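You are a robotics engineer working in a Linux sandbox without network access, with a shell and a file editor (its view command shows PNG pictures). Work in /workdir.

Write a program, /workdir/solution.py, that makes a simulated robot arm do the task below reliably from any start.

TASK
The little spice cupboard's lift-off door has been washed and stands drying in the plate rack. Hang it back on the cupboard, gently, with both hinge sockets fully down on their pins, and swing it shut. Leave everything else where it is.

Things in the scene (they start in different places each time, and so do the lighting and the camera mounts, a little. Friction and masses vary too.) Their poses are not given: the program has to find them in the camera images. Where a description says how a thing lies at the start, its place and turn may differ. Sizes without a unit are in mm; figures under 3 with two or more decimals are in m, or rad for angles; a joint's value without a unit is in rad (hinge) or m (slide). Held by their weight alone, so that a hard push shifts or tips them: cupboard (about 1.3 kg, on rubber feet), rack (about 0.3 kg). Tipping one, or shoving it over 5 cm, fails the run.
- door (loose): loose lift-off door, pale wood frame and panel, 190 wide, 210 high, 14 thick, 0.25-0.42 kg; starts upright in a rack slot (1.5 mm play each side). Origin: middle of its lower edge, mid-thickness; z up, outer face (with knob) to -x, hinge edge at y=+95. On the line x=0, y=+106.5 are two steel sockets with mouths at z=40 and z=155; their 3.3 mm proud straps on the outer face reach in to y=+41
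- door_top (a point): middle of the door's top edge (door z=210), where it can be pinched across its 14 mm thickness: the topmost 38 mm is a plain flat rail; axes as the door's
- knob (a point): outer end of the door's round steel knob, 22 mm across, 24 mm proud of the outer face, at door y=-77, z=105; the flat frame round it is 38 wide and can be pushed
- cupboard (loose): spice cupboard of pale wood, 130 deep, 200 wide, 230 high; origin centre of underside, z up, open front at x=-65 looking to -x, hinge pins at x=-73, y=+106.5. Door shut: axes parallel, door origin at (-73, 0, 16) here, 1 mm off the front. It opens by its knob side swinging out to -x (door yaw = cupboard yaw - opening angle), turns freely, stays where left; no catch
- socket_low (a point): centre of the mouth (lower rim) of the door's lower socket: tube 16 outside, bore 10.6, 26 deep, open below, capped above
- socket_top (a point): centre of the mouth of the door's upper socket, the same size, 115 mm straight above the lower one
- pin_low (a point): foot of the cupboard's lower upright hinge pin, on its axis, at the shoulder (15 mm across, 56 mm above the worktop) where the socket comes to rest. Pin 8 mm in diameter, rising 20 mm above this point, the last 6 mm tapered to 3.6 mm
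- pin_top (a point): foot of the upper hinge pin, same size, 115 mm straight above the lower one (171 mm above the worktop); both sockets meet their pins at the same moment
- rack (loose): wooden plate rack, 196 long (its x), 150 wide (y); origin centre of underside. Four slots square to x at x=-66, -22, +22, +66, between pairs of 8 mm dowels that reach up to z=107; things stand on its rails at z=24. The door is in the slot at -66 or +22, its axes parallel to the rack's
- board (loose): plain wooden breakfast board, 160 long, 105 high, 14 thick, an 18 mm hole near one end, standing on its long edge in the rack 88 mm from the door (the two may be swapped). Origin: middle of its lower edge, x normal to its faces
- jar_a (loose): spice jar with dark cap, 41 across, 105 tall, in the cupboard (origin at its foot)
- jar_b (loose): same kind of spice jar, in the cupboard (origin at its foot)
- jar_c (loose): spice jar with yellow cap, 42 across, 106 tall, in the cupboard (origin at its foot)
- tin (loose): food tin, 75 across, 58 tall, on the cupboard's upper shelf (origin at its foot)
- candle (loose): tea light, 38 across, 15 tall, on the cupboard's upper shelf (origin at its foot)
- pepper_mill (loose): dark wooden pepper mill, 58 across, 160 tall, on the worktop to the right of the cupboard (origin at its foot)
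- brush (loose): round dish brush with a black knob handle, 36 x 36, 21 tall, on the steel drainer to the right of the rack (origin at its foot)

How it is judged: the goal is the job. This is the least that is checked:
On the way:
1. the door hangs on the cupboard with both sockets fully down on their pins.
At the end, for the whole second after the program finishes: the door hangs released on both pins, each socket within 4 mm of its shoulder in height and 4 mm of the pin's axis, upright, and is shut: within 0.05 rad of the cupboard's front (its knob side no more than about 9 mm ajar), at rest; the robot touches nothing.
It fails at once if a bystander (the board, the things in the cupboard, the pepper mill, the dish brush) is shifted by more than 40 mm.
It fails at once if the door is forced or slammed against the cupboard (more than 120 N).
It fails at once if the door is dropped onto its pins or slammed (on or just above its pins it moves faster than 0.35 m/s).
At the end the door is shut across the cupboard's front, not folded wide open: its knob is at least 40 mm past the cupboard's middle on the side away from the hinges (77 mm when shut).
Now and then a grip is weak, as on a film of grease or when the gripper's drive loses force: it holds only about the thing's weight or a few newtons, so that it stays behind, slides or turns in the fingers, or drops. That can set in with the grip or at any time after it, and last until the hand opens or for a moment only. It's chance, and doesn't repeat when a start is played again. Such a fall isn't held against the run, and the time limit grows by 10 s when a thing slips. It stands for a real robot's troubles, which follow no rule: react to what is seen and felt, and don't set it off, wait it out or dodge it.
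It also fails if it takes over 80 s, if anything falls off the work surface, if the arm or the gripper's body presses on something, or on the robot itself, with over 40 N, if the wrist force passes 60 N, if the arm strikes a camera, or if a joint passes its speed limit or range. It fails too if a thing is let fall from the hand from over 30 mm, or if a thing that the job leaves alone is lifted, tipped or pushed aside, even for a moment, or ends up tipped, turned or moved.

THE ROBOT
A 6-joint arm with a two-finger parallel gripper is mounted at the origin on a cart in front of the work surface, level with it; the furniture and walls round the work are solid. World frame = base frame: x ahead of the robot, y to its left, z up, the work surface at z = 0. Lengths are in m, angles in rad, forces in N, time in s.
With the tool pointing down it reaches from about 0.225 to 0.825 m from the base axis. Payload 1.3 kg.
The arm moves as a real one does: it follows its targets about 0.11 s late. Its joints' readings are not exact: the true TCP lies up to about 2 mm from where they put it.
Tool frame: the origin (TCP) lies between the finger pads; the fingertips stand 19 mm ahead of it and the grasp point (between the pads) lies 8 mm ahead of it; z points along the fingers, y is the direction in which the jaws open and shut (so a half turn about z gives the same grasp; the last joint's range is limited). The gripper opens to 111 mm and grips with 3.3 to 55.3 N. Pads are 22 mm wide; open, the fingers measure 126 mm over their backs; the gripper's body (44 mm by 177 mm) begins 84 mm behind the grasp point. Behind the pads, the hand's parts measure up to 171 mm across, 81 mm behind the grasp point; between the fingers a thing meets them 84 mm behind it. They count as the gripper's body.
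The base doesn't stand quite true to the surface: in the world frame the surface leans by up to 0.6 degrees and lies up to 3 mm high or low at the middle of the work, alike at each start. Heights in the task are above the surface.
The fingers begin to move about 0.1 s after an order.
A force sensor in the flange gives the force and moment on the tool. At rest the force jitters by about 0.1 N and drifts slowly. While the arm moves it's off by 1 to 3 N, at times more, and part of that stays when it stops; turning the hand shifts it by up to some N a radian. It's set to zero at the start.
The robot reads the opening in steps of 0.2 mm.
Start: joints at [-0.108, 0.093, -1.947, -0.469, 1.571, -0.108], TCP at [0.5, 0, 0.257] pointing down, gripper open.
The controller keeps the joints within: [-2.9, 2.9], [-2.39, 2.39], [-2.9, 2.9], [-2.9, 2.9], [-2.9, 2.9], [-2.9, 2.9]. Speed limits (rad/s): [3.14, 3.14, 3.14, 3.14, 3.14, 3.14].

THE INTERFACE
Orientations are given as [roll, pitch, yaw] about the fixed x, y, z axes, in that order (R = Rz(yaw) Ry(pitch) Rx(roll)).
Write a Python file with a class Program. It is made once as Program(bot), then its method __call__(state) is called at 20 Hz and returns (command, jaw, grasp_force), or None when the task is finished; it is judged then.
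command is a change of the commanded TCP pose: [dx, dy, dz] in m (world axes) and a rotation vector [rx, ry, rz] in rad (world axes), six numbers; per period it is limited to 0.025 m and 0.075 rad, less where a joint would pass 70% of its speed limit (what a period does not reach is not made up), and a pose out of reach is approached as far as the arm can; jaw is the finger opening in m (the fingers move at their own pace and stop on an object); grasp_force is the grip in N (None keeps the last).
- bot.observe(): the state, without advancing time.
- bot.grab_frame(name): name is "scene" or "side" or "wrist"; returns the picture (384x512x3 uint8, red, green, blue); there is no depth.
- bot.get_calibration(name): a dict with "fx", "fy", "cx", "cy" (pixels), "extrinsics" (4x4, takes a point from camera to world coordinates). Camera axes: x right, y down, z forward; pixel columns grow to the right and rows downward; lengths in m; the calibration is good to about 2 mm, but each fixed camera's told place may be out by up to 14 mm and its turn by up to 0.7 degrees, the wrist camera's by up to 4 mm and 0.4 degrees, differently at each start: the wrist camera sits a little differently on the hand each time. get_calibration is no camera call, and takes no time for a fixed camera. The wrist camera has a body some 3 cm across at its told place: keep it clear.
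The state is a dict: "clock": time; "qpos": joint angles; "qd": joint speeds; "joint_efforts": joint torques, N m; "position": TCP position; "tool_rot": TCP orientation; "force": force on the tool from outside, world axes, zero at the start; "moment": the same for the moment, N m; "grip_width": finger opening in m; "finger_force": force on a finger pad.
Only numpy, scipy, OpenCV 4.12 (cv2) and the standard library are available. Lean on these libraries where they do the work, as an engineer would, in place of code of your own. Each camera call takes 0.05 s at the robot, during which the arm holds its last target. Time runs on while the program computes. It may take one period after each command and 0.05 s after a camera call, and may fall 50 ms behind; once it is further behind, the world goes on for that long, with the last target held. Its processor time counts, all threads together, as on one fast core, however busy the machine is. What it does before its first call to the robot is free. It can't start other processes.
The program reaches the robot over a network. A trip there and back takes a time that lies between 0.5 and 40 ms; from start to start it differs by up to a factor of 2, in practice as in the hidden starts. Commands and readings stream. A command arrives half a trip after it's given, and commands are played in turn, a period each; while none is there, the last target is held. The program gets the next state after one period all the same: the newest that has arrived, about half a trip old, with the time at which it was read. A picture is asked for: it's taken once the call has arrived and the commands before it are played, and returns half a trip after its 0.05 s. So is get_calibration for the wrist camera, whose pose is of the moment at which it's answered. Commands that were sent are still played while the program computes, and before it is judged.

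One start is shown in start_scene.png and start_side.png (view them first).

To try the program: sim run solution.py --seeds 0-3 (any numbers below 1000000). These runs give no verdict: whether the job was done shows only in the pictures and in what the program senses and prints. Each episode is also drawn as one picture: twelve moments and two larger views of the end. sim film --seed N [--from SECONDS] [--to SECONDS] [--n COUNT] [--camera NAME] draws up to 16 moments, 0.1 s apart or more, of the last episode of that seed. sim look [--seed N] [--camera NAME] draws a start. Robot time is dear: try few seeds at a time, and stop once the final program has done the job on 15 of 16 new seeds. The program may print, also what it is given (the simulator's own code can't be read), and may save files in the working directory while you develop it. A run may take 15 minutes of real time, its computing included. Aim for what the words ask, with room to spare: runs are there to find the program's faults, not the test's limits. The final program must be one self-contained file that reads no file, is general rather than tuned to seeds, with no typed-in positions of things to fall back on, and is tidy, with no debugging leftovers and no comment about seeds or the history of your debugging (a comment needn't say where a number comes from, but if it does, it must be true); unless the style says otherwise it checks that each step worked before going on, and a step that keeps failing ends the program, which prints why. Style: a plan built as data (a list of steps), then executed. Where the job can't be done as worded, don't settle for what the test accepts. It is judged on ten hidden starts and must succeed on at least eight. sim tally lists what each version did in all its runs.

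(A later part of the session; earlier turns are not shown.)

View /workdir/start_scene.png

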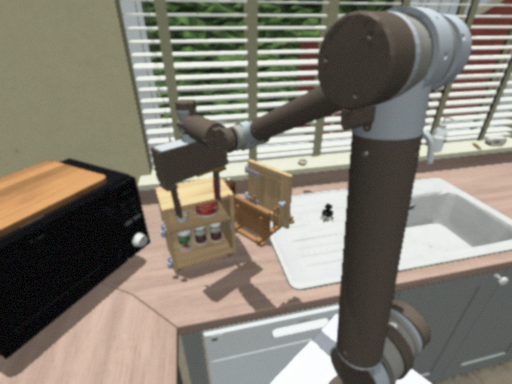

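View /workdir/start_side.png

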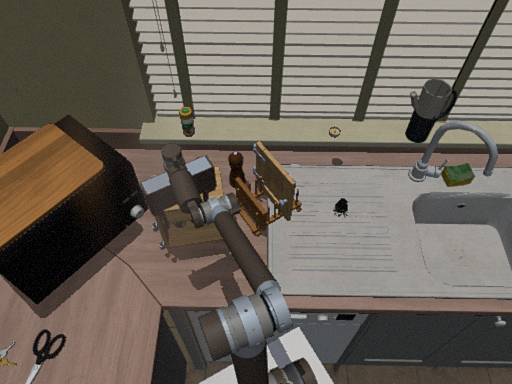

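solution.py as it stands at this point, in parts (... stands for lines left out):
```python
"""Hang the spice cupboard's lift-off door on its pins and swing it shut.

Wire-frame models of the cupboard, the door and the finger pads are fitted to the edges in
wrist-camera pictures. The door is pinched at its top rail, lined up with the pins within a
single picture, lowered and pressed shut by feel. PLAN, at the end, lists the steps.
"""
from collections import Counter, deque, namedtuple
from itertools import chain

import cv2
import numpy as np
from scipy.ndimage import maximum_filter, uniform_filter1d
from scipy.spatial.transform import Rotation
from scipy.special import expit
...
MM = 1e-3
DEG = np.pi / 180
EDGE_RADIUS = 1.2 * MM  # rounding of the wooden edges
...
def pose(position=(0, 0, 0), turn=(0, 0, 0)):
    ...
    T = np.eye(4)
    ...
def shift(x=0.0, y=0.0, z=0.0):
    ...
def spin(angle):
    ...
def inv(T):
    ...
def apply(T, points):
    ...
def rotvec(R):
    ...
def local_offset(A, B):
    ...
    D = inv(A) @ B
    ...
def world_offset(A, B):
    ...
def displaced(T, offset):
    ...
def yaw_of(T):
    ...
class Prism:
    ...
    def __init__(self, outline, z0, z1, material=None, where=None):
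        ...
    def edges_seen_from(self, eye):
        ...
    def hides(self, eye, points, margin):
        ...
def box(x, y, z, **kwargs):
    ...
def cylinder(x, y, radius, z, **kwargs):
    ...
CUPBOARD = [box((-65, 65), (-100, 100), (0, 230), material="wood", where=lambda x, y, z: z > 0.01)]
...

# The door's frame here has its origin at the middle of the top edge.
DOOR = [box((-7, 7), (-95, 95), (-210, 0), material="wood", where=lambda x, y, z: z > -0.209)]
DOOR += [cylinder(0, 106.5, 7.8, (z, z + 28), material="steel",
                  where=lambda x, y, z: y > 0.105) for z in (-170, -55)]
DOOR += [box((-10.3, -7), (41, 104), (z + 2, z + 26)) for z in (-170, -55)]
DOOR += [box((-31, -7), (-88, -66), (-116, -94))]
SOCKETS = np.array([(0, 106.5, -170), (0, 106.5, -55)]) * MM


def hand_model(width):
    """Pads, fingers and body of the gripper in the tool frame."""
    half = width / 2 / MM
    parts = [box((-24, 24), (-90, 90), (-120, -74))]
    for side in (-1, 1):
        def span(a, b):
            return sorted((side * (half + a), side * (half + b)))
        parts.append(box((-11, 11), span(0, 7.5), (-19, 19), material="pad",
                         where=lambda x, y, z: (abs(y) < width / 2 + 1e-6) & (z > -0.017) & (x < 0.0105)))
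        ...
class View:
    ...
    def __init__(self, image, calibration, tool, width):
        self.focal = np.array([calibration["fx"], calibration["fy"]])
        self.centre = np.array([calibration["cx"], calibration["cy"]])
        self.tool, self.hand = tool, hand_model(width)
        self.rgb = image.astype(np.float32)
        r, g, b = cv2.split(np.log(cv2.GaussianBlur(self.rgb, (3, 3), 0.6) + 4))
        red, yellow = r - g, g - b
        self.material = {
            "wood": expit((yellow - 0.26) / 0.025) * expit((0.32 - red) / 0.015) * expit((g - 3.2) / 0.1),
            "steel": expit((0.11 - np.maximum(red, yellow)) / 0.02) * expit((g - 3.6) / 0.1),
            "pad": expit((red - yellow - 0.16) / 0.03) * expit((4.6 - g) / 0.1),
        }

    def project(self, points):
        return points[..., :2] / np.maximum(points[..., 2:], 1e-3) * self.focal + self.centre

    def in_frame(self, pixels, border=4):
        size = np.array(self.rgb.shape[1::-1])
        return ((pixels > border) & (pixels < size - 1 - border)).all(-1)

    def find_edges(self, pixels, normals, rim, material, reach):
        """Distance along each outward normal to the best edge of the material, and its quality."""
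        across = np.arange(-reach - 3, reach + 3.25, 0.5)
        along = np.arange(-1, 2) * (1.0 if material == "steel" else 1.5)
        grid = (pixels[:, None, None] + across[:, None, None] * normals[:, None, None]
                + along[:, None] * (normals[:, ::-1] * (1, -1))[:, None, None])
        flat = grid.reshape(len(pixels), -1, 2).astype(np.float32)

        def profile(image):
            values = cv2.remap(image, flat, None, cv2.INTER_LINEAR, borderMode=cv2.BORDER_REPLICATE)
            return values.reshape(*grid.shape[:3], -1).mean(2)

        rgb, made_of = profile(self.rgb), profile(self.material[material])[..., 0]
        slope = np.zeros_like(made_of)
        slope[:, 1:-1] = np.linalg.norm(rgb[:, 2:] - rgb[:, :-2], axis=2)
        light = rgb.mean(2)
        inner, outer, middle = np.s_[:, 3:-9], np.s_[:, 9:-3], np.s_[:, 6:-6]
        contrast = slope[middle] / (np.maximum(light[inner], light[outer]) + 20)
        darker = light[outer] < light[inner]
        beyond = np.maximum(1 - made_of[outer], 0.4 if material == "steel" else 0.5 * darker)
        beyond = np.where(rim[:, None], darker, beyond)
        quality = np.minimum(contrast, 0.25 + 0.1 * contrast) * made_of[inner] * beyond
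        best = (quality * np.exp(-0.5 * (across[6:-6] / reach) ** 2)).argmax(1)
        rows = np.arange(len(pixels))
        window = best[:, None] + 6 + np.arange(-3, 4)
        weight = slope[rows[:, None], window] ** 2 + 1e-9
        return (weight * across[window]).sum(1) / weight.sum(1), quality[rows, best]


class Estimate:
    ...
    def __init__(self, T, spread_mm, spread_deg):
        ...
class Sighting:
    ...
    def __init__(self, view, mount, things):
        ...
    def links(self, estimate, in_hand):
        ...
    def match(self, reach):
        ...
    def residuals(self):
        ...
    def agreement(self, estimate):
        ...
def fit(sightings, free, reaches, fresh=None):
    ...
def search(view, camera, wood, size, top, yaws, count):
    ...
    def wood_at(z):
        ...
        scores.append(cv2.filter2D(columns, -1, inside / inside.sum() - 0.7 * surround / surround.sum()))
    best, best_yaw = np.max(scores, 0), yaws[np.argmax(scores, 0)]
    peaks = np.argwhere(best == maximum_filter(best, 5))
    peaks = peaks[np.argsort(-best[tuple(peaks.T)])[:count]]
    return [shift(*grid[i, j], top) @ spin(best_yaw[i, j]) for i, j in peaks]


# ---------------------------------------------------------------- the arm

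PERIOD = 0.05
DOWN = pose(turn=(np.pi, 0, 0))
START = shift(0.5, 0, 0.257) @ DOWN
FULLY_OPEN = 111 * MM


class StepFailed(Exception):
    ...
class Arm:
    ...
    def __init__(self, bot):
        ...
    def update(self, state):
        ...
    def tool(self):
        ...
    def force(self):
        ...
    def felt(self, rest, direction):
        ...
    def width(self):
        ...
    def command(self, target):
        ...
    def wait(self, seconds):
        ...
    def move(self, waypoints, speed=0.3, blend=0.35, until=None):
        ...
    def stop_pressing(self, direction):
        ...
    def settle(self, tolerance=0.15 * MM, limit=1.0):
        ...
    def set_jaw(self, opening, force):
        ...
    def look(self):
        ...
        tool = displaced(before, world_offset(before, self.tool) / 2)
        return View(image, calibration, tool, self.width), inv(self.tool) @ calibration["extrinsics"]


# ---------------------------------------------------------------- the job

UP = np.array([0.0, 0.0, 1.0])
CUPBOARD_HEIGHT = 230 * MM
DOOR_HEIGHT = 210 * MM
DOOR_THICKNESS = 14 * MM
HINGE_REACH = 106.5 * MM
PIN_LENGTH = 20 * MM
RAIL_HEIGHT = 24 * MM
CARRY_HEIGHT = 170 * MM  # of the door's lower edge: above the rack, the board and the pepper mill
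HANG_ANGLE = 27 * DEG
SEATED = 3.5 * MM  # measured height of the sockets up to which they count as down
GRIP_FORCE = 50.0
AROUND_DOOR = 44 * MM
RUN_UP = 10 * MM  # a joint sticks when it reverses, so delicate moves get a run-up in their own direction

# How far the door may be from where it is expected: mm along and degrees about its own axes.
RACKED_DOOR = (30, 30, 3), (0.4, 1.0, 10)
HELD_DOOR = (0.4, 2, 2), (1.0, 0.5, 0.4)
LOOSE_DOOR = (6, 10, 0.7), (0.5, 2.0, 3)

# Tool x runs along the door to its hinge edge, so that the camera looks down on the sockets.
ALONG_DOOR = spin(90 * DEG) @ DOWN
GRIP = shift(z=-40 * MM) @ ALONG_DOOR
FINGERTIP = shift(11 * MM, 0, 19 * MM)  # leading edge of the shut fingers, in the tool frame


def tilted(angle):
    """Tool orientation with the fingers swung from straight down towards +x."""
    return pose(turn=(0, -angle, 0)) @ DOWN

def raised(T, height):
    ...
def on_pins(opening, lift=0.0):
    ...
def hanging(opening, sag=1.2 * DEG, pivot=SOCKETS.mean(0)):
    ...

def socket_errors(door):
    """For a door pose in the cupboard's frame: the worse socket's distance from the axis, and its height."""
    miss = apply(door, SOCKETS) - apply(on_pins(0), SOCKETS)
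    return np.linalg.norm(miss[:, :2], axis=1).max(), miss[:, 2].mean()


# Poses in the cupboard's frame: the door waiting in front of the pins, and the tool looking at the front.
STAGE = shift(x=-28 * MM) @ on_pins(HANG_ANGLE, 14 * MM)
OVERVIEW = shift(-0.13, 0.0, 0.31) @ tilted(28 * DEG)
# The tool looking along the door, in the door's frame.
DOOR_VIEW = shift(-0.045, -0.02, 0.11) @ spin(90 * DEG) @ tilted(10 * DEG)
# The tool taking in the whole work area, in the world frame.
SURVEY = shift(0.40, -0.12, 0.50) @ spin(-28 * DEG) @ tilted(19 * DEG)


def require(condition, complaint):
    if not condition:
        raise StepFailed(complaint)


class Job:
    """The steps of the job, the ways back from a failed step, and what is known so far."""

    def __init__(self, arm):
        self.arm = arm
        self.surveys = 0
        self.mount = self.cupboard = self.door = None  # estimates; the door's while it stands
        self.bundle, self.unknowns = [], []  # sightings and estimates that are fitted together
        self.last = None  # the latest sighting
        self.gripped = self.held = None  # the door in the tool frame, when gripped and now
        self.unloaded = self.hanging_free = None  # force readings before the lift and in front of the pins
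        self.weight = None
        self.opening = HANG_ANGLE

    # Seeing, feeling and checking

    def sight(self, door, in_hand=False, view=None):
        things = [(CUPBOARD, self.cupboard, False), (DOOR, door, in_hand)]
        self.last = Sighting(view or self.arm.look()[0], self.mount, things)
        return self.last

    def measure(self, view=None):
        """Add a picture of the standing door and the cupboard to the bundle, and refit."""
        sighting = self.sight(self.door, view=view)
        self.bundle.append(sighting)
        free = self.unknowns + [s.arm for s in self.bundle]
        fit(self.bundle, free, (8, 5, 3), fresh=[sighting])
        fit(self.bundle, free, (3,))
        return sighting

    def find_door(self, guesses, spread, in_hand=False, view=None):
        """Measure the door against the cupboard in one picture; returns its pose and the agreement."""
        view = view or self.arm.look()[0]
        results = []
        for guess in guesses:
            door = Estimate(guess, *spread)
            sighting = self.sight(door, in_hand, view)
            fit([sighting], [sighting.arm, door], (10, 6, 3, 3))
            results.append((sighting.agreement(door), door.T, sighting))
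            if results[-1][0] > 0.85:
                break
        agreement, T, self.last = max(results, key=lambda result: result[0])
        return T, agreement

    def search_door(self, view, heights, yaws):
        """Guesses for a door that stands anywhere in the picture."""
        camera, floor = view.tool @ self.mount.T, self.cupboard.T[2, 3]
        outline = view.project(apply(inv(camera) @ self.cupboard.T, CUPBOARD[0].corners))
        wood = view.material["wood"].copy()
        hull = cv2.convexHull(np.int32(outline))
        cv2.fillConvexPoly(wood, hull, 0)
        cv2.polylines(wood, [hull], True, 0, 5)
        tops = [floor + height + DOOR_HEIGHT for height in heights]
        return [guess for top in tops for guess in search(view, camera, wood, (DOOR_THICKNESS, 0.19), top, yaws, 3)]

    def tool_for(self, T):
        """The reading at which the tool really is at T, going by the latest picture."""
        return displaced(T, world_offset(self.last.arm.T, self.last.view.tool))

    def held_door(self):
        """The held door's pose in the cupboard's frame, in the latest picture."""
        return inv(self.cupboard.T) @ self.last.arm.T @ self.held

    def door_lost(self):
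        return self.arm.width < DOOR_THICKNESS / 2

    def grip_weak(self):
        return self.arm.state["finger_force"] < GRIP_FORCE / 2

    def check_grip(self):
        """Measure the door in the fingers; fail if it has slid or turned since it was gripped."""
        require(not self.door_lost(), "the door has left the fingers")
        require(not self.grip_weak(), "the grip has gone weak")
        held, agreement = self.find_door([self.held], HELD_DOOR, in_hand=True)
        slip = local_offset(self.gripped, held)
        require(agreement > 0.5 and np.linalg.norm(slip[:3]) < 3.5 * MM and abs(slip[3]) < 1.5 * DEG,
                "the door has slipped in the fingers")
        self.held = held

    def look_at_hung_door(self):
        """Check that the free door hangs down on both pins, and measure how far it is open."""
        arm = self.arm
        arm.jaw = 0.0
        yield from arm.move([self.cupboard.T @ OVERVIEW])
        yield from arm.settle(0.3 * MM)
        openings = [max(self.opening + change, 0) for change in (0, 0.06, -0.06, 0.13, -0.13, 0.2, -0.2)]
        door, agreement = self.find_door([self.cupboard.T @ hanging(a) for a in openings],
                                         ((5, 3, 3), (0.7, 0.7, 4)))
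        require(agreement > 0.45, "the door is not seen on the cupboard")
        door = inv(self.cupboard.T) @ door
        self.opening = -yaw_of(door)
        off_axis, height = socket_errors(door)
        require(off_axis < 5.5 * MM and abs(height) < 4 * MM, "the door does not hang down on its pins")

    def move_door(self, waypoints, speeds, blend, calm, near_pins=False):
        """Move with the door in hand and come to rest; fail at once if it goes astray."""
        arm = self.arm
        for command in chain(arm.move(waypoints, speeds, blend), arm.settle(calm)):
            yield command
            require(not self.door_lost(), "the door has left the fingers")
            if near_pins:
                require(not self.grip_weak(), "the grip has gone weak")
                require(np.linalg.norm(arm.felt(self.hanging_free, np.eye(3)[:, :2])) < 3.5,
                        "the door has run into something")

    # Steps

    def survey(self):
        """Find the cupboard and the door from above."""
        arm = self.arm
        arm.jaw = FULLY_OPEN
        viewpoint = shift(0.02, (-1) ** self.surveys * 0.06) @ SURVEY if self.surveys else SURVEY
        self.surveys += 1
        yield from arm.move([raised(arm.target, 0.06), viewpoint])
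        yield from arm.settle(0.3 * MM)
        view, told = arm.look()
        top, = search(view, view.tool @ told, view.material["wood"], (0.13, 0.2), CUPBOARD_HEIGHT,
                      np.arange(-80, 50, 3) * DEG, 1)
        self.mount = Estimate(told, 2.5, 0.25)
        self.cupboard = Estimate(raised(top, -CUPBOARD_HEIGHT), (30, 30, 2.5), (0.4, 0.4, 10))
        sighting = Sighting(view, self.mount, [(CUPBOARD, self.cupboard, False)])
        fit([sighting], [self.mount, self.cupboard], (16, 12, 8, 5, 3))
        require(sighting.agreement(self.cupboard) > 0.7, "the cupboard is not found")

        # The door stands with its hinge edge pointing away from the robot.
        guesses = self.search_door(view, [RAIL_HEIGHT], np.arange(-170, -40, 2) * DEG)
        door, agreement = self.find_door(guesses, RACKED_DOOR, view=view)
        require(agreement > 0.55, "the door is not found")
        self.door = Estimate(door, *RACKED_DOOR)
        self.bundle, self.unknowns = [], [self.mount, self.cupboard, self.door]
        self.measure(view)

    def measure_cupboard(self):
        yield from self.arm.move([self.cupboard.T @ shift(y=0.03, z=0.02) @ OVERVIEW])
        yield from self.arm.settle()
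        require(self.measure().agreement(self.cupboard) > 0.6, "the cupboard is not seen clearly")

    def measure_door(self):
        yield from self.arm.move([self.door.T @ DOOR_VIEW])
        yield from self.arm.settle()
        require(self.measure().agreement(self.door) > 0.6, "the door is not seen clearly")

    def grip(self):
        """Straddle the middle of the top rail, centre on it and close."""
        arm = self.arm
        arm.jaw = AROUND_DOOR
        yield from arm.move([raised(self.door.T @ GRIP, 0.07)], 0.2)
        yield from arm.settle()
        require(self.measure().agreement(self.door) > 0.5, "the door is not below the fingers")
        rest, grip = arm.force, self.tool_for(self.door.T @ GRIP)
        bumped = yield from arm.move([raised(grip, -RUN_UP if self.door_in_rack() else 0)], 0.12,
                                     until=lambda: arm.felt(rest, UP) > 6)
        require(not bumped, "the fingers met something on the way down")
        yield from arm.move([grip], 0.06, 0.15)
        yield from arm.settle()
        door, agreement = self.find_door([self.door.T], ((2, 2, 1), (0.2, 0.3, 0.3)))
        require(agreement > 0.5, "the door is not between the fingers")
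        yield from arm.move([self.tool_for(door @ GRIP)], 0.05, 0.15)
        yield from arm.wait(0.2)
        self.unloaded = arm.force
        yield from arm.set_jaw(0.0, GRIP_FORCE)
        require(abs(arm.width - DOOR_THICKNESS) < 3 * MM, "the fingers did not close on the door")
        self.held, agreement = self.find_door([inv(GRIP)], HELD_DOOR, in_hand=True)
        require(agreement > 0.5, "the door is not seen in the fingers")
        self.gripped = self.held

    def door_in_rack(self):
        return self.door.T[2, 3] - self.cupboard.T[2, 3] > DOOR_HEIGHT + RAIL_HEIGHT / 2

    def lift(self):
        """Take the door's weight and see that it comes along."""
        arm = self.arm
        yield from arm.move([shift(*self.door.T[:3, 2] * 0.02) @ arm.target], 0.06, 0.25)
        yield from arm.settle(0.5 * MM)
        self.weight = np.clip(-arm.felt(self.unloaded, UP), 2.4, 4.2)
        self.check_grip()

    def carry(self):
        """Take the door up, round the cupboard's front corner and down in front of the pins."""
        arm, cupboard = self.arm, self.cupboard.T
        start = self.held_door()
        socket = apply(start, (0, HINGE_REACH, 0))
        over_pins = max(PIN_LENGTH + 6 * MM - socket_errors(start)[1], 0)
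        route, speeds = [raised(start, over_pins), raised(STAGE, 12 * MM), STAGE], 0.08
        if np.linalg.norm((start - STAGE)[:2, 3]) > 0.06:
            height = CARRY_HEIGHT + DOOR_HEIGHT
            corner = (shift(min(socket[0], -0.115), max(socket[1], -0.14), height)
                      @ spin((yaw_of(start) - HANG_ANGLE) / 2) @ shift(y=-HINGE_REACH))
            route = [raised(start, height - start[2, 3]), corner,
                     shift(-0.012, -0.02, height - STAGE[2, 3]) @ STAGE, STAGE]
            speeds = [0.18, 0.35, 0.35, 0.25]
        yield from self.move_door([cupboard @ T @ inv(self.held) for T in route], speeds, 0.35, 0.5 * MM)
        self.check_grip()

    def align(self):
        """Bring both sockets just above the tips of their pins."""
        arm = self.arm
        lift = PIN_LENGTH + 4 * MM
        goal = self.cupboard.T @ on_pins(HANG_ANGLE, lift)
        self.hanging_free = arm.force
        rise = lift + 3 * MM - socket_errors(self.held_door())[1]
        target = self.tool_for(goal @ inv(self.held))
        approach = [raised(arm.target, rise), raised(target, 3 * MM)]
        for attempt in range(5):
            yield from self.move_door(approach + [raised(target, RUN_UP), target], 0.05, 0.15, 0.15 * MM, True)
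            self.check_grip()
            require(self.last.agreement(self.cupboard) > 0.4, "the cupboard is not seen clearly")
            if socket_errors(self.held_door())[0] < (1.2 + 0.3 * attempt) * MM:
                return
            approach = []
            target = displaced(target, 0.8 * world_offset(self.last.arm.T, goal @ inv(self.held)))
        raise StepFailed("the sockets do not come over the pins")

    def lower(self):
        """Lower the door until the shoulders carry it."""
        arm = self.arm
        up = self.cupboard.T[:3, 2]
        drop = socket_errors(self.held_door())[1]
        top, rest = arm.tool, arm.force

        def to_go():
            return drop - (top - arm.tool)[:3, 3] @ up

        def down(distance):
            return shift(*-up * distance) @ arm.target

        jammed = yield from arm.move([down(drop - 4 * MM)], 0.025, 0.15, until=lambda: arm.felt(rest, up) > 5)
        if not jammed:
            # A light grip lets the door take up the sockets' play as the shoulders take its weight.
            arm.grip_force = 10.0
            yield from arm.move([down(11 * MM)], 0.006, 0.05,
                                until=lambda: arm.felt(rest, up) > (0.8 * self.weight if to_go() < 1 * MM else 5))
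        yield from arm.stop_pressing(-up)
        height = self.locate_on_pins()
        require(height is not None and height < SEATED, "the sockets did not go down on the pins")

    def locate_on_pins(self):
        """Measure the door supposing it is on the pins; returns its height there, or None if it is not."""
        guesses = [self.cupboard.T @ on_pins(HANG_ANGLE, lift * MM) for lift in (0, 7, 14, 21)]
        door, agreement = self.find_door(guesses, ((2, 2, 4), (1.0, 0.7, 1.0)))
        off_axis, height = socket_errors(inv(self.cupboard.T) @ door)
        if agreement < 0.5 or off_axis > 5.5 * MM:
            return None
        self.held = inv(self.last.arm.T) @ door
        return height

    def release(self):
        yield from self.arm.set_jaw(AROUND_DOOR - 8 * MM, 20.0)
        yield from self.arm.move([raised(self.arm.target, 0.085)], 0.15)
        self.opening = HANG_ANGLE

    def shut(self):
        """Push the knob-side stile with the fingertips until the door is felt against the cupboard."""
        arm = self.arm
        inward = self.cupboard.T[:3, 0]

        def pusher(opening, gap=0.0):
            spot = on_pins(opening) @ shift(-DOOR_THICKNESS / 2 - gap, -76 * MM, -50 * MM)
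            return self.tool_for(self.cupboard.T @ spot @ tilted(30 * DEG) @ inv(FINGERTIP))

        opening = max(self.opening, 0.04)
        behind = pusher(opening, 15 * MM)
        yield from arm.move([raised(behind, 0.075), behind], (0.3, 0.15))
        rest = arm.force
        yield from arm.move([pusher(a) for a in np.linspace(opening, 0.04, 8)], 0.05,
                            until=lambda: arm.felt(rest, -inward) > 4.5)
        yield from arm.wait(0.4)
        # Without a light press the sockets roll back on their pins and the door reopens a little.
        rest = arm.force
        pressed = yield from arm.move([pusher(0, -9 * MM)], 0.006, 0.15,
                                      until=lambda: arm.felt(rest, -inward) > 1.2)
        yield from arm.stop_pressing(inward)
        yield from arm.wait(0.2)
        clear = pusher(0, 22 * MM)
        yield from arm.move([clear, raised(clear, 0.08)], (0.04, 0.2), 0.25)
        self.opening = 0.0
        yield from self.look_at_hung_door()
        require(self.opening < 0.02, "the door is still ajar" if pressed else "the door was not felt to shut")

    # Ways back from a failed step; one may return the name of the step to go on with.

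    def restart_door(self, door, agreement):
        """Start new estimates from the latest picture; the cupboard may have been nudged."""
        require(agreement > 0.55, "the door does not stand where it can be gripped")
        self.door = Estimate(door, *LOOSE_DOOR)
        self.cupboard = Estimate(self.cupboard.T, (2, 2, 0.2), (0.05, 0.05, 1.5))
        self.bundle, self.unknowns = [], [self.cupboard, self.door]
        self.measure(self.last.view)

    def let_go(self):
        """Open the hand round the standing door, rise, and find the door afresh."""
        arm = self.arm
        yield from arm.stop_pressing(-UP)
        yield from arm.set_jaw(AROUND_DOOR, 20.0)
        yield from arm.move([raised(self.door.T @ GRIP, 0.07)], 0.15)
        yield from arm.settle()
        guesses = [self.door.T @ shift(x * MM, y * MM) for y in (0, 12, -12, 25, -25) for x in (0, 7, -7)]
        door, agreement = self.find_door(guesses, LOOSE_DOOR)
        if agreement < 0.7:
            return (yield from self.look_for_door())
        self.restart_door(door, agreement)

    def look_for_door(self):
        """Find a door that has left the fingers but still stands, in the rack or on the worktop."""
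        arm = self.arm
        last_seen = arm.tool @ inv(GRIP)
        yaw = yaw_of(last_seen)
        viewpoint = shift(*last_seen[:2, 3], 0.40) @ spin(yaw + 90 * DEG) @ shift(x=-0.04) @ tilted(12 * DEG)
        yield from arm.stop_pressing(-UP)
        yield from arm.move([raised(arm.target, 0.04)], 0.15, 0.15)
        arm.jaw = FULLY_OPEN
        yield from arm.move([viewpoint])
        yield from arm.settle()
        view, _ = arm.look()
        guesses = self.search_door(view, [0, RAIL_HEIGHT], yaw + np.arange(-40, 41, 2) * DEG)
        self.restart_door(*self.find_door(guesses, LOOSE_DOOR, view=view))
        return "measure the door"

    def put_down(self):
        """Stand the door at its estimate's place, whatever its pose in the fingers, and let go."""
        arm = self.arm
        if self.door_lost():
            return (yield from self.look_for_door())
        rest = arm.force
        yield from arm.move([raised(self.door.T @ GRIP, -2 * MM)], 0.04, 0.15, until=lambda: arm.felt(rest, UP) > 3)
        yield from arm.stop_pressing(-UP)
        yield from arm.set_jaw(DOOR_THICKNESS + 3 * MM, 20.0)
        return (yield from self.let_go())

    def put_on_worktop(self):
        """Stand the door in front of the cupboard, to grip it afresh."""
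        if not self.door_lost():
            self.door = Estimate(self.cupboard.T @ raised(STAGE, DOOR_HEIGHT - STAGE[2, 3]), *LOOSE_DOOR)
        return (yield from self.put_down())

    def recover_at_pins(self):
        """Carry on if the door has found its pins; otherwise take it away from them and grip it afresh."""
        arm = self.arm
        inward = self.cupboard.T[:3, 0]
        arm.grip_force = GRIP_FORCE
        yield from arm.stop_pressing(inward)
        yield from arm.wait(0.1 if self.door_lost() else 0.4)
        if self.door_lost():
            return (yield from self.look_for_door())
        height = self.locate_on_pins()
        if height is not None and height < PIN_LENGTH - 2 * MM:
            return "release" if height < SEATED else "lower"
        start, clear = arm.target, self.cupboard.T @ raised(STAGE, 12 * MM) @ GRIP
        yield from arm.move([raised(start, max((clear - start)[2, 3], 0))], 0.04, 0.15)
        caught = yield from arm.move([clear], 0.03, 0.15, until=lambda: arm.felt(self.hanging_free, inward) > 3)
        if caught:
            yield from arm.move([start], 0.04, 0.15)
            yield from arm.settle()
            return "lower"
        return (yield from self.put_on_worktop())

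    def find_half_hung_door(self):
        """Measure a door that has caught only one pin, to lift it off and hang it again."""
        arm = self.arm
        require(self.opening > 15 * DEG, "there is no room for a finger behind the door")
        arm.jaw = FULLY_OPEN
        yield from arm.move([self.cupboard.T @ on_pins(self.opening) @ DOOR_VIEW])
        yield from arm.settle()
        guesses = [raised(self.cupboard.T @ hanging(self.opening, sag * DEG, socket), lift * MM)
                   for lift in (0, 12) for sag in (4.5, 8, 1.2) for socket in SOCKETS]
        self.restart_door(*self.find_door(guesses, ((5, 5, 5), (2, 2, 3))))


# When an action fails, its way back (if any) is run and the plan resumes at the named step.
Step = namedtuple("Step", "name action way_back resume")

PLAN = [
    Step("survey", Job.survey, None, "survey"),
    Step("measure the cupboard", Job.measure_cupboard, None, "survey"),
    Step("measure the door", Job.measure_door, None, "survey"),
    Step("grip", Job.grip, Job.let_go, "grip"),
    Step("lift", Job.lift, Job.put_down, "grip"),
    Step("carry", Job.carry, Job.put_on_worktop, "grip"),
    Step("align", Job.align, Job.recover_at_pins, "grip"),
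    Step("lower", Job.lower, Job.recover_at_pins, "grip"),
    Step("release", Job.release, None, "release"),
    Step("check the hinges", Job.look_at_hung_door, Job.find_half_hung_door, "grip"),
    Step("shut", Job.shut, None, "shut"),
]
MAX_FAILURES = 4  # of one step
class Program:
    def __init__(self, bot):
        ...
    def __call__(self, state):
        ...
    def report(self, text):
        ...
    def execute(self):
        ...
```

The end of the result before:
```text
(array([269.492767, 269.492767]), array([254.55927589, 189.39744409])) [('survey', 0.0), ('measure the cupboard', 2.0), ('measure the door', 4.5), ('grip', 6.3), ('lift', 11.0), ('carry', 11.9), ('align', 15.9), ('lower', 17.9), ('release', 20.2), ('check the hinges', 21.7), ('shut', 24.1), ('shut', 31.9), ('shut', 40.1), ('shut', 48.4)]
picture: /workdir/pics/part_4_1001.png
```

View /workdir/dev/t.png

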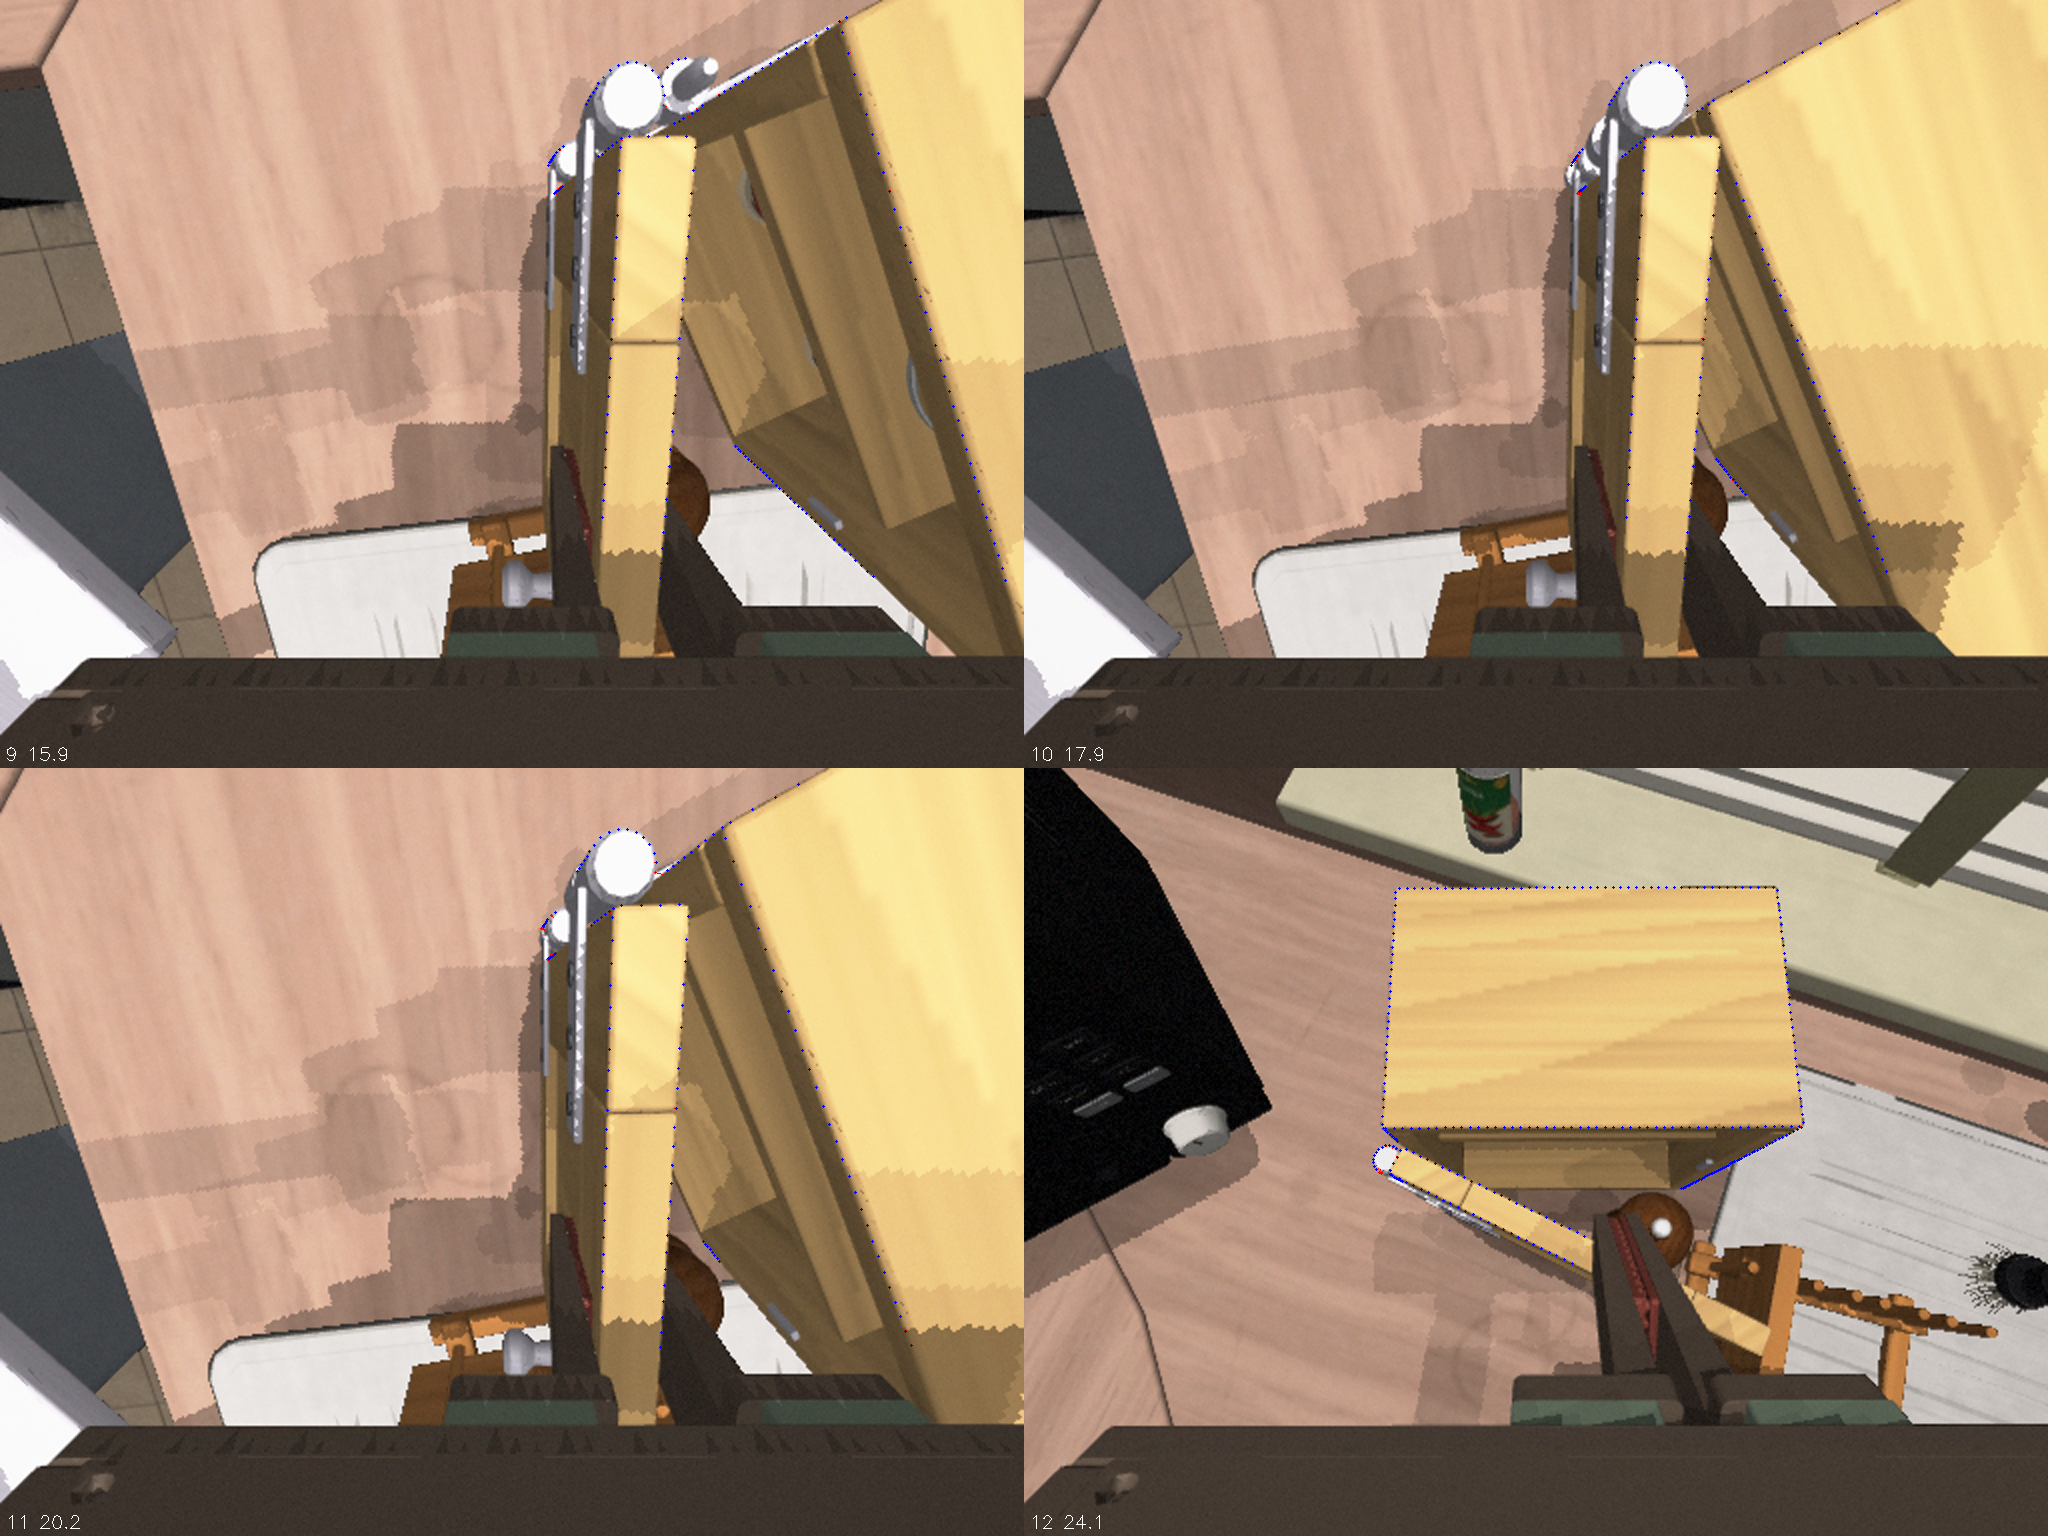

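```bash
cd /workdir && cp solution.py dev/v22.py && python3 - <<'E'
s=open('solution.py').read()
def rep(a,b,n=1):
    global s
    assert s.count(a)==n,(a,s.count(a))
    s=s.replace(a,b)

rep('''wrist-camera pictures. The door is pinched at its top rail, lined up with the pins within a
single picture, lowered and pressed shut by feel. PLAN, at the end, lists the steps.''',
'''wrist-camera pictures. The door is pinched at its top rail, lined up with the pins within a
single picture, lowered and pressed shut by feel. Where the rack or the pepper mill stands in
its swing, it is hung nearly shut. PLAN, at the end, lists the steps.''')
rep("from itertools import chain","from itertools import chain, product")
rep('''SOCKETS = np.array([(0, 106.5, -170), (0, 106.5, -55)]) * MM
''','''SOCKETS = np.array([(0, 106.5, -170), (0, 106.5, -55)]) * MM
# Points that the outer face, the free edge and the knob sweep as they come down past things on the worktop.
DOOR_OUTSIDE = np.array([*product([-7], range(-95, 96, 5), range(-210, -60, 35)),
                         *product((0, 7), [-95], range(-210, -60, 35)),
                         *product((-31, -23, -15), (-88, -77, -66), (-112, -91, -70))]) * MM
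''')
rep('''            "pad": expit((red - yellow - 0.16) / 0.03) * expit((4.6 - g) / 0.1),
        }
''','''            "pad": expit((red - yellow - 0.16) / 0.03) * expit((4.6 - g) / 0.1),
        }
        self.brown = (red > 0.32) & (yellow > 0.38)  # the rack, the board and the pepper mill
''')
rep('''    def find_edges(self, pixels''','''    def blank(self, mask, corners):
        """Clear the outline of a convex solid, given by its corners in the camera's frame, from a mask."""
        hull = cv2.convexHull(np.int32(self.project(corners)))
        cv2.fillConvexPoly(mask, hull, 0)
        cv2.polylines(mask, [hull], True, 0, 5)

    def find_edges(self, pixels''')
rep('''        outline = view.project(apply(inv(camera) @ self.cupboard.T, CUPBOARD[0].corners))
        wood = view.material["wood"].copy()
        hull = cv2.convexHull(np.int32(outline))
        cv2.fillConvexPoly(wood, hull, 0)
        cv2.polylines(wood, [hull], True, 0, 5)
''','''        wood = view.material["wood"].copy()
        view.blank(wood, apply(inv(camera) @ self.cupboard.T, CUPBOARD[0].corners))
''')
rep('''# ---------------------------------------------------------------- the arm
''','''class FreeSpace:
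    """The space round the cupboard that at least one picture shows to be free of brown wooden things."""

    def __init__(self, sightings, cupboard):
        self.maps = []
        for sighting in sightings:
            view, mount = sighting.view, sighting.mount.T
            free = cv2.medianBlur(np.uint8(~view.brown), 3)
            for part in view.hand:
                view.blank(free, apply(inv(mount), part.corners))
            distances = cv2.distanceTransform(free, cv2.DIST_L2, cv2.DIST_MASK_PRECISE) - 0.5
            self.maps.append((view, inv(sighting.arm.T @ mount) @ cupboard, distances))

    def around(self, door):
        """The door's clearance at this pose in the cupboard's frame, and on the way down to it."""
        clearances = []
        for view, T, distances in self.maps:
            seen = apply(T @ door, DOOR_OUTSIDE)
            pixels = cv2.remap(distances, np.float32([view.project(seen)]), None, cv2.INTER_LINEAR)[0]
            clearances.append(pixels * seen[:, 2] / view.focal.mean())
        return np.max(clearances, 0).min()


# ---------------------------------------------------------------- the arm
''')
rep('''HANG_ANGLE = 27 * DEG
''','''FINGER_THICKNESS = 7.5 * MM  # at the pads
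''')
rep('''GRIP = shift(z=-40 * MM) @ ALONG_DOOR
''','''DEEP_GRIP = shift(z=-40 * MM) @ ALONG_DOOR
SHALLOW_GRIP = shift(0, -15 * MM, -11 * MM) @ ALONG_DOOR  # only the slim pads reach below the cupboard's top
''')
rep('''# Poses in the cupboard's frame: the door waiting in front of the pins, and the tool looking at the front.
STAGE = shift(x=-28 * MM) @ on_pins(HANG_ANGLE, 14 * MM)
OVERVIEW''','''def finger_room(door):
    """For a door pose in the cupboard's frame: the gap between its front and the finger of a shallow grip."""
    back = DOOR_THICKNESS / 2 + FINGER_THICKNESS
    return FRONT - apply(door @ SHALLOW_GRIP, [(11 * MM, back, 0), (-11 * MM, back, 0)])[:, 0].max()


def cupboard_room(door):
    """For a door pose in the cupboard's frame: its clearance from the front and the hinges as it comes down."""
    corners = apply(door, np.array([(8, 106.5, 0), (7, -95, 0)]) * MM)
    return min(FRONT - corners[:, 0].max(), socket_errors(door)[0] - 15.5 * MM, finger_room(door))


# A way to hang the door: its opening angle, where it comes down beside the pins (in the cupboard's
# frame), the grip, and how far the jaws may open there.
Hang = namedtuple("Hang", "angle stage grip jaw")
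ROOMY = Hang(27 * DEG, shift(x=-28 * MM) @ on_pins(27 * DEG, 14 * MM), DEEP_GRIP, AROUND_DOOR)
SWERVE = shift(-12 * MM, -20 * MM)  # keeps a quick descent to the stage clear of the hinges

# The tool looking at the front, in the cupboard's frame.
OVERVIEW''')
rep('''CUPBOARD_HEIGHT = 230 * MM
''','''CUPBOARD_HEIGHT = 230 * MM
FRONT = -65 * MM
''')
rep('''        self.opening = HANG_ANGLE

    # Seeing''','''        self.hang = self.opening = None

    # Seeing''')
rep('''        openings = [max(self.opening + change, 0) for change in (0, 0.06, -0.06, 0.13, -0.13, 0.2, -0.2)]
''','''        openings = sorted([self.opening, *np.arange(0.03, 0.7, 0.06)], key=lambda a: abs(a - self.opening))
''')
rep('''    def measure_door(self):
''','''    def choose_hang(self):
        """Hang the door well open if there is room; if not, share out the room there is."""
        yield from self.arm.wait(PERIOD)
        free = FreeSpace(self.bundle, self.cupboard.T)
        angles = np.linspace(0, ROOMY.angle, 55)
        swing = np.minimum.accumulate([free.around(on_pins(a)) for a in angles])
        if min(swing[-1], free.around(ROOMY.stage)) > 10 * MM and free.around(SWERVE @ ROOMY.stage) > 3 * MM:
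            self.hang = ROOMY
            return
        ample = 14 * MM
        rooms = [min(room, finger_room(on_pins(a)), ample) for a, room in zip(angles, swing)]
        angle = angles[np.argmax(rooms)]
        stages = [shift(-x * MM, -y * MM) @ on_pins(a * DEG)
                  for x, y, a in product(range(6, 31, 3), range(0, 25, 4), np.arange(-1.5, 10, 1.5))]
        gaps = [min(free.around(T), cupboard_room(T), ample) for T in stages]
        require(min(max(rooms), max(gaps)) > 1.5 * MM,
                "the rack or the pepper mill leaves no room to hang the door without moving it")
        self.hang = Hang(angle, raised(stages[np.argmax(gaps)], 45 * MM), SHALLOW_GRIP,
                         DOOR_THICKNESS + finger_room(on_pins(angle)))

    def measure_door(self):
''')
rep('''        arm.jaw = AROUND_DOOR
        yield from arm.move([raised(self.door.T @ GRIP, 0.07)], 0.2)''','''        arm.jaw = self.straddle()
        yield from arm.move([raised(self.door.T @ self.hang.grip, 0.07)], 0.2)''')
rep('''        yield from arm.set_jaw(AROUND_DOOR, 20.0)
''','''        yield from arm.set_jaw(self.straddle(), 20.0)
''')
rep('''    def lift(self):
''','''    def straddle(self):
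        return AROUND_DOOR if self.door_in_rack() else self.hang.jaw

    def lift(self):
''')
a=s.index('    def carry(self):'); b=s.index('        for attempt in range(5):')
s=s[:a]+'''    def carry(self):
        """Take the door up, round the cupboard's front corner and down beside the pins."""
        start, stage = self.held_door(), self.hang.stage

        def tools(*route):
            return [self.cupboard.T @ T @ inv(self.held) for T in route]

        height = CARRY_HEIGHT + DOOR_HEIGHT
        socket = apply(start, (0, HINGE_REACH, 0))
        up, above = raised(start, height - start[2, 3]), raised(stage, height - stage[2, 3])
        corner = (shift(min(socket[0], -0.115), max(socket[1], -0.14), height)
                  @ spin((yaw_of(start) + yaw_of(stage)) / 2) @ shift(y=-HINGE_REACH))
        if np.linalg.norm((start - stage)[:2, 3]) < 0.06:
            over_pins = max(PIN_LENGTH + 6 * MM - socket_errors(start)[1], 0)
            yield from self.move_door(tools(raised(start, over_pins), raised(stage, 12 * MM), stage),
                                      0.08, 0.35, 0.5 * MM)
        elif self.hang is ROOMY:
            yield from self.move_door(tools(up, corner, SWERVE @ above, stage), (0.18, 0.35, 0.35, 0.25),
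                                      0.35, 0.5 * MM)
        else:
            yield from self.move_door(tools(up, raised(corner, RUN_UP), raised(above, 2 * RUN_UP), above),
                                      (0.18, 0.35, 0.35, 0.06), 0.35, 0.2 * MM)
            self.check_grip()
            self.hanging_free = self.arm.force
            descent = [self.tool_for(T) for T in tools(raised(above, -RUN_UP), stage)]
            yield from self.move_door(descent, (0.03, 0.05), 0.25, 0.2 * MM, True)
        self.check_grip()

    def align(self):
        """Bring both sockets just above the tips of their pins."""
        arm = self.arm
        lift = PIN_LENGTH + 4 * MM
        goal = self.cupboard.T @ on_pins(self.hang.angle, lift)
        self.hanging_free = arm.force
        height = socket_errors(self.held_door())[1] - lift
        over = max(height, 3 * MM)
        target = self.tool_for(goal @ inv(self.held))
        approach = [raised(arm.target, over - height), raised(target, over)]
'''+s[b:]
rep("on_pins(HANG_ANGLE, lift * MM)","on_pins(self.hang.angle, lift * MM)")
rep("set_jaw(AROUND_DOOR - 8 * MM, 20.0)","set_jaw(min(self.hang.jaw, 36 * MM), 20.0)")
rep("self.opening = HANG_ANGLE","self.opening = self.hang.angle")
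a=s.index("        yield from arm.move([pusher(a) for a"); b=s.index("    # Ways back from")
s=s[:a]+'''        blocked = yield from arm.move([pusher(a) for a in np.linspace(opening, 0.04, 8)], 0.05,
                                      until=lambda: arm.felt(rest, -inward) > 4.5)
        if not blocked:
            # Without a light press the sockets roll back on their pins and the door reopens a little.
            yield from arm.wait(0.4)
            rest = arm.force
            yield from arm.move([pusher(0, -9 * MM)], 0.006, 0.15, until=lambda: arm.felt(rest, -inward) > 1.2)
            self.opening = 0.0
        yield from arm.stop_pressing(inward)
        yield from arm.wait(0.2)
        clear = shift(*-inward * 22 * MM) @ arm.target
        yield from arm.move([clear, raised(clear, 0.08)], (0.04, 0.2), 0.25)
        yield from self.look_at_hung_door()
        require(self.opening < 0.02, "something blocks the door" if blocked else "the door is still ajar")

'''+s[b:]
rep("-76 * MM, -50 * MM)","-76 * MM, -42 * MM)")
rep('''            self.door = Estimate(self.cupboard.T @ raised(STAGE, DOOR_HEIGHT - STAGE[2, 3]), *LOOSE_DOOR)''',
'''            stage = self.hang.stage
            self.door = Estimate(self.cupboard.T @ raised(stage, DOOR_HEIGHT - stage[2, 3]), *LOOSE_DOOR)''')
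rep("raised(STAGE, 12 * MM) @ GRIP","raised(self.hang.stage, 12 * MM) @ self.hang.grip")
import re
s=re.sub(r'(?<![A-Z_])GRIP(?![A-Z_])','self.hang.grip',s)
rep('''    Step("measure the door"''','''    Step("choose how to hang", Job.choose_hang, None, "survey"),
    Step("measure the door"''')
open('solution.py','w').write(s)
E
grep -n "STAGE\|HANG_ANGLE" solution.py; awk 'length>120{print FILENAME":"FNR}' solution.py
cat > dev/room3.py <<'E'
import sys,pickle,glob,time,types,numpy as np,cv2
sys.path.insert(0,'/workdir')
import solution as S
from solution import *
np.set_printoptions(precision=1,suppress=True)
seen=set()
for fn in sorted(glob.glob('/workdir/dev/logs/*.pkl')):
    L=pickle.load(open(fn,'rb'))
    if len(L['sight'])<4: continue
    rs=[r for _,r in L['sight']]
    ts=sorted({r['t'] for r in rs})[:2]
    rs=[[r for r in rs if r['t']==t][-1] for t in ts]
    if len(rs)<2 or len(rs[1]['things'])<2 or 'K' not in rs[1]: continue
    C=rs[1]['things'][0][0]; key=tuple(np.round(C[:2,3]*200))
    if key in seen: continue
    seen.add(key)
    J=Job(types.SimpleNamespace(wait=lambda t:[])); J.cupboard=Estimate(C,1,1); J.mount=Estimate(rs[1]['mount'],1,1)
    for r in rs:
        f,c=r['K']; v=View(r['img'],dict(fx=f[0],fy=f[1],cx=c[0],cy=c[1]),r['tool'],r['w'])
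        s=Sighting(v,Estimate(r['mount'],1,1),[]); s.arm.T=r['arm']; J.bundle.append(s)
    F=FreeSpace(J.bundle,C); t=time.time()
    print(fn[-11:-4],C[:2,3]*1000,'swing',np.array([F.around(on_pins(a*DEG)) for a in (0,4,6,8,12,20,27)])*1000,'stage %.0f %.0f'%(F.around(ROOMY.stage)*1000,F.around(SWERVE@ROOMY.stage)*1000),end=' ')
    try:
        list(J.choose_hang()); h=J.hang
        if h is ROOMY: print('roomy')
        else:
            st=raised(h.stage,-.045)
            print('TIGHT a=%.1f room %.1f finger %.1f'%(h.angle/DEG,F.around(on_pins(h.angle))*1000,finger_room(on_pins(h.angle))*1000),'stage',(apply(st,SOCKETS[0])-apply(on_pins(0),SOCKETS[0]))[:2]*1000,round(-yaw_of(st)/DEG,1),'gaps %.1f %.1f'%(F.around(st)*1000,cupboard_room(st)*1000),'%.2fs'%(time.time()-t))
    except StepFailed as e: print('NO ROOM')
E
python3 dev/room3.py
```

```text
solution.py:936
4065022 [629.3 -19.2] swing [96.1 95.1 95.2 95.1 85.5 61.2 39.8] stage 17 34 roomy
4497873 [554.1  11. ] swing [19.1  9.5  3.8  1.3  3.4  3.5 -0.6] stage -1 -1 TIGHT a=5.5 room 5.0 finger 4.2 stage [-21. -24.] -1.5 gaps 11.7 11.0 0.07s
4498333 [582.2 -11. ] swing [63.3 51.4 45.4 39.5 30.3 18.1  0.6] stage -1 -1 TIGHT a=11.0 room 30.5 finger 14.9 stage [-18. -24.] 1.5 gaps 58.4 14.4 0.07s
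4499829 [613.1 -15.5] swing [55.8 62.6 56.  49.2 35.8 10.3 -0.7] stage -1 -1 TIGHT a=11.0 room 39.2 finger 14.9 stage [-18. -24.] 1.5 gaps 46.0 14.4 0.07s
4500432 [680.7 -66.8] swing [ 88.5  94.1  97.9 102.2 112.1  98.6  76.1] stage 47 44 roomy
4593160 [ 639.8 -112.8] swing [42.2 43.1 44.9 47.9 56.6 71.7 82. ] stage 57 66 roomy
4593942 [668.8 -43.5] swing [58.6 58.6 59.4 61.2 67.5 76.8 55.4] stage 26 17 roomy
4593980 [547.1  23.9] swing [ 4.5  1.3  1.6  1.7 -0.6 -0.2 -0.6] stage -1 -1 NO ROOM
4595572 [716.9 -52. ] swing [53.4 43.8 40.  37.5 34.8 36.8 49.4] stage 57 44 roomy
4609529 [656.8 -64.1] swing [123.6 134.4 140.3 142.4 130.4 106.2  84.8] stage 61 69 roomy
4646521 [588.4   8.4] swing [48.9 38.1 33.6 31.4 28.  17.8  0.7] stage -1 -1 TIGHT a=11.0 room 28.5 finger 14.9 stage [-18. -24.] 1.5 gaps 28.8 14.4 0.07s
4649719 [583.5 -60.6] swing [45.  49.3 51.8 54.5 60.6 40.8 24.7] stage 7 5 TIGHT a=11.0 room 59.0 finger 14.9 stage [-18. -24.] 1.5 gaps 29.1 14.4 0.07s
4652636 [612.8 -69.7] swing [37.3 42.1 46.  50.7 60.9 63.4 42.1] stage 23 36 roomy
5133773 [ 639.6 -106.6] swing [ 94.2 107.1 106.8 100.9  89.1  65.1  43.9] stage 28 37 roomy
5300230 [562.5 -14.4] swing [21.3 20.6 19.  17.5 14.9 15.8 -0.5] stage -1 -1 TIGHT a=11.0 room 14.6 finger 14.9 stage [-18. -24.] 1.5 gaps 19.0 14.4 0.07s
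5365285 [634.8 -91.5] swing [81.5 78.  77.  76.8 76.8 69.4 51.3] stage 33 31 roomy
5391552 [ 679.1 -109. ] swing [ 72.6  84.4  90.7  97.1 109.4  84.8  63.5] stage 37 43 roomy
5646281 [566.4  -2.1] swing [23.5 23.2 22.4 22.1 19.7 17.   2.1] stage 0 -0 TIGHT a=11.0 room 19.8 finger 14.9 stage [-18. -24.] 1.5 gaps 21.6 14.4 0.07s
5837854 [603.6   3.8] swing [24.4 12.   5.1  3.2  4.9  0.5 -0.6] stage -1 -1 TIGHT a=6.0 room 5.1 finger 5.1 stage [-21. -24.] -1.5 gaps 12.0 11.0 0.07s
6221799 [ 672.2 -177.8] swing [14.   3.5 -0.6 -0.7 -0.9 -0.9 -0.9] stage -1 -1 TIGHT a=4.5 room 2.4 finger 2.2 stage [-21. -16.] -1.5 gaps 10.1 10.9 0.07s
6704019 [ 682.7 -155.1] swing [17.5  8.   3.1 -0.9 -0.9 -0.9 -0.9] stage 6 8 TIGHT a=5.5 room 4.4 finger 4.2 stage [-12. -20.] -0.0 gaps 5.4 5.5 0.07s
6704276 [712.  -90.3] swing [48.4 40.1 37.5 35.1 34.2 36.2 42.5] stage 47 28 roomy
6704297 [ 692.8 -172.7] swing [39.5 31.5 28.1 23.2 14.5 -0.9 -0.9] stage -1 -1 TIGHT a=11.0 room 16.8 finger 14.9 stage [-27. -12.] -1.5 gaps 14.7 14.0 0.07s
6704606 [ 672.7 -117.5] swing [14.4  4.4  0.8 -0.9 -0.9 -0.9 -0.9] stage -1 -0 TIGHT a=5.0 room 3.0 finger 3.2 stage [-15. -24.] -1.5 gaps 3.9 5.0 0.07s
6711257 [ 646.3 -148.4] swing [ 3.  -0.6 -0.2 -0.7 -0.7  0.6 -0.3] stage 12 13 NO ROOM
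6712307 [682.1 -94. ] swing [ 5.1  6.4  2.8  1.6 -0.9 -0.9  1.6] stage 10 -1 TIGHT a=5.5 room 4.6 finger 4.2 stage [-24.   0.] -1.5 gaps 4.2 8.5 0.07s
6712356 [704.5 -99.5] swing [-0.7 -0.9 -0.9 -0.9 -0.9 -0.9 -0.9] stage -1 -1 NO ROOM
6712496 [712.3 -84.9] swing [14.6  7.3  7.4  7.3  8.9 12.1 27.4] stage 39 31 TIGHT a=7.5 room 8.0 finger 8.0 stage [-30.   0.] -1.5 gaps 8.1 14.5 0.07s
```

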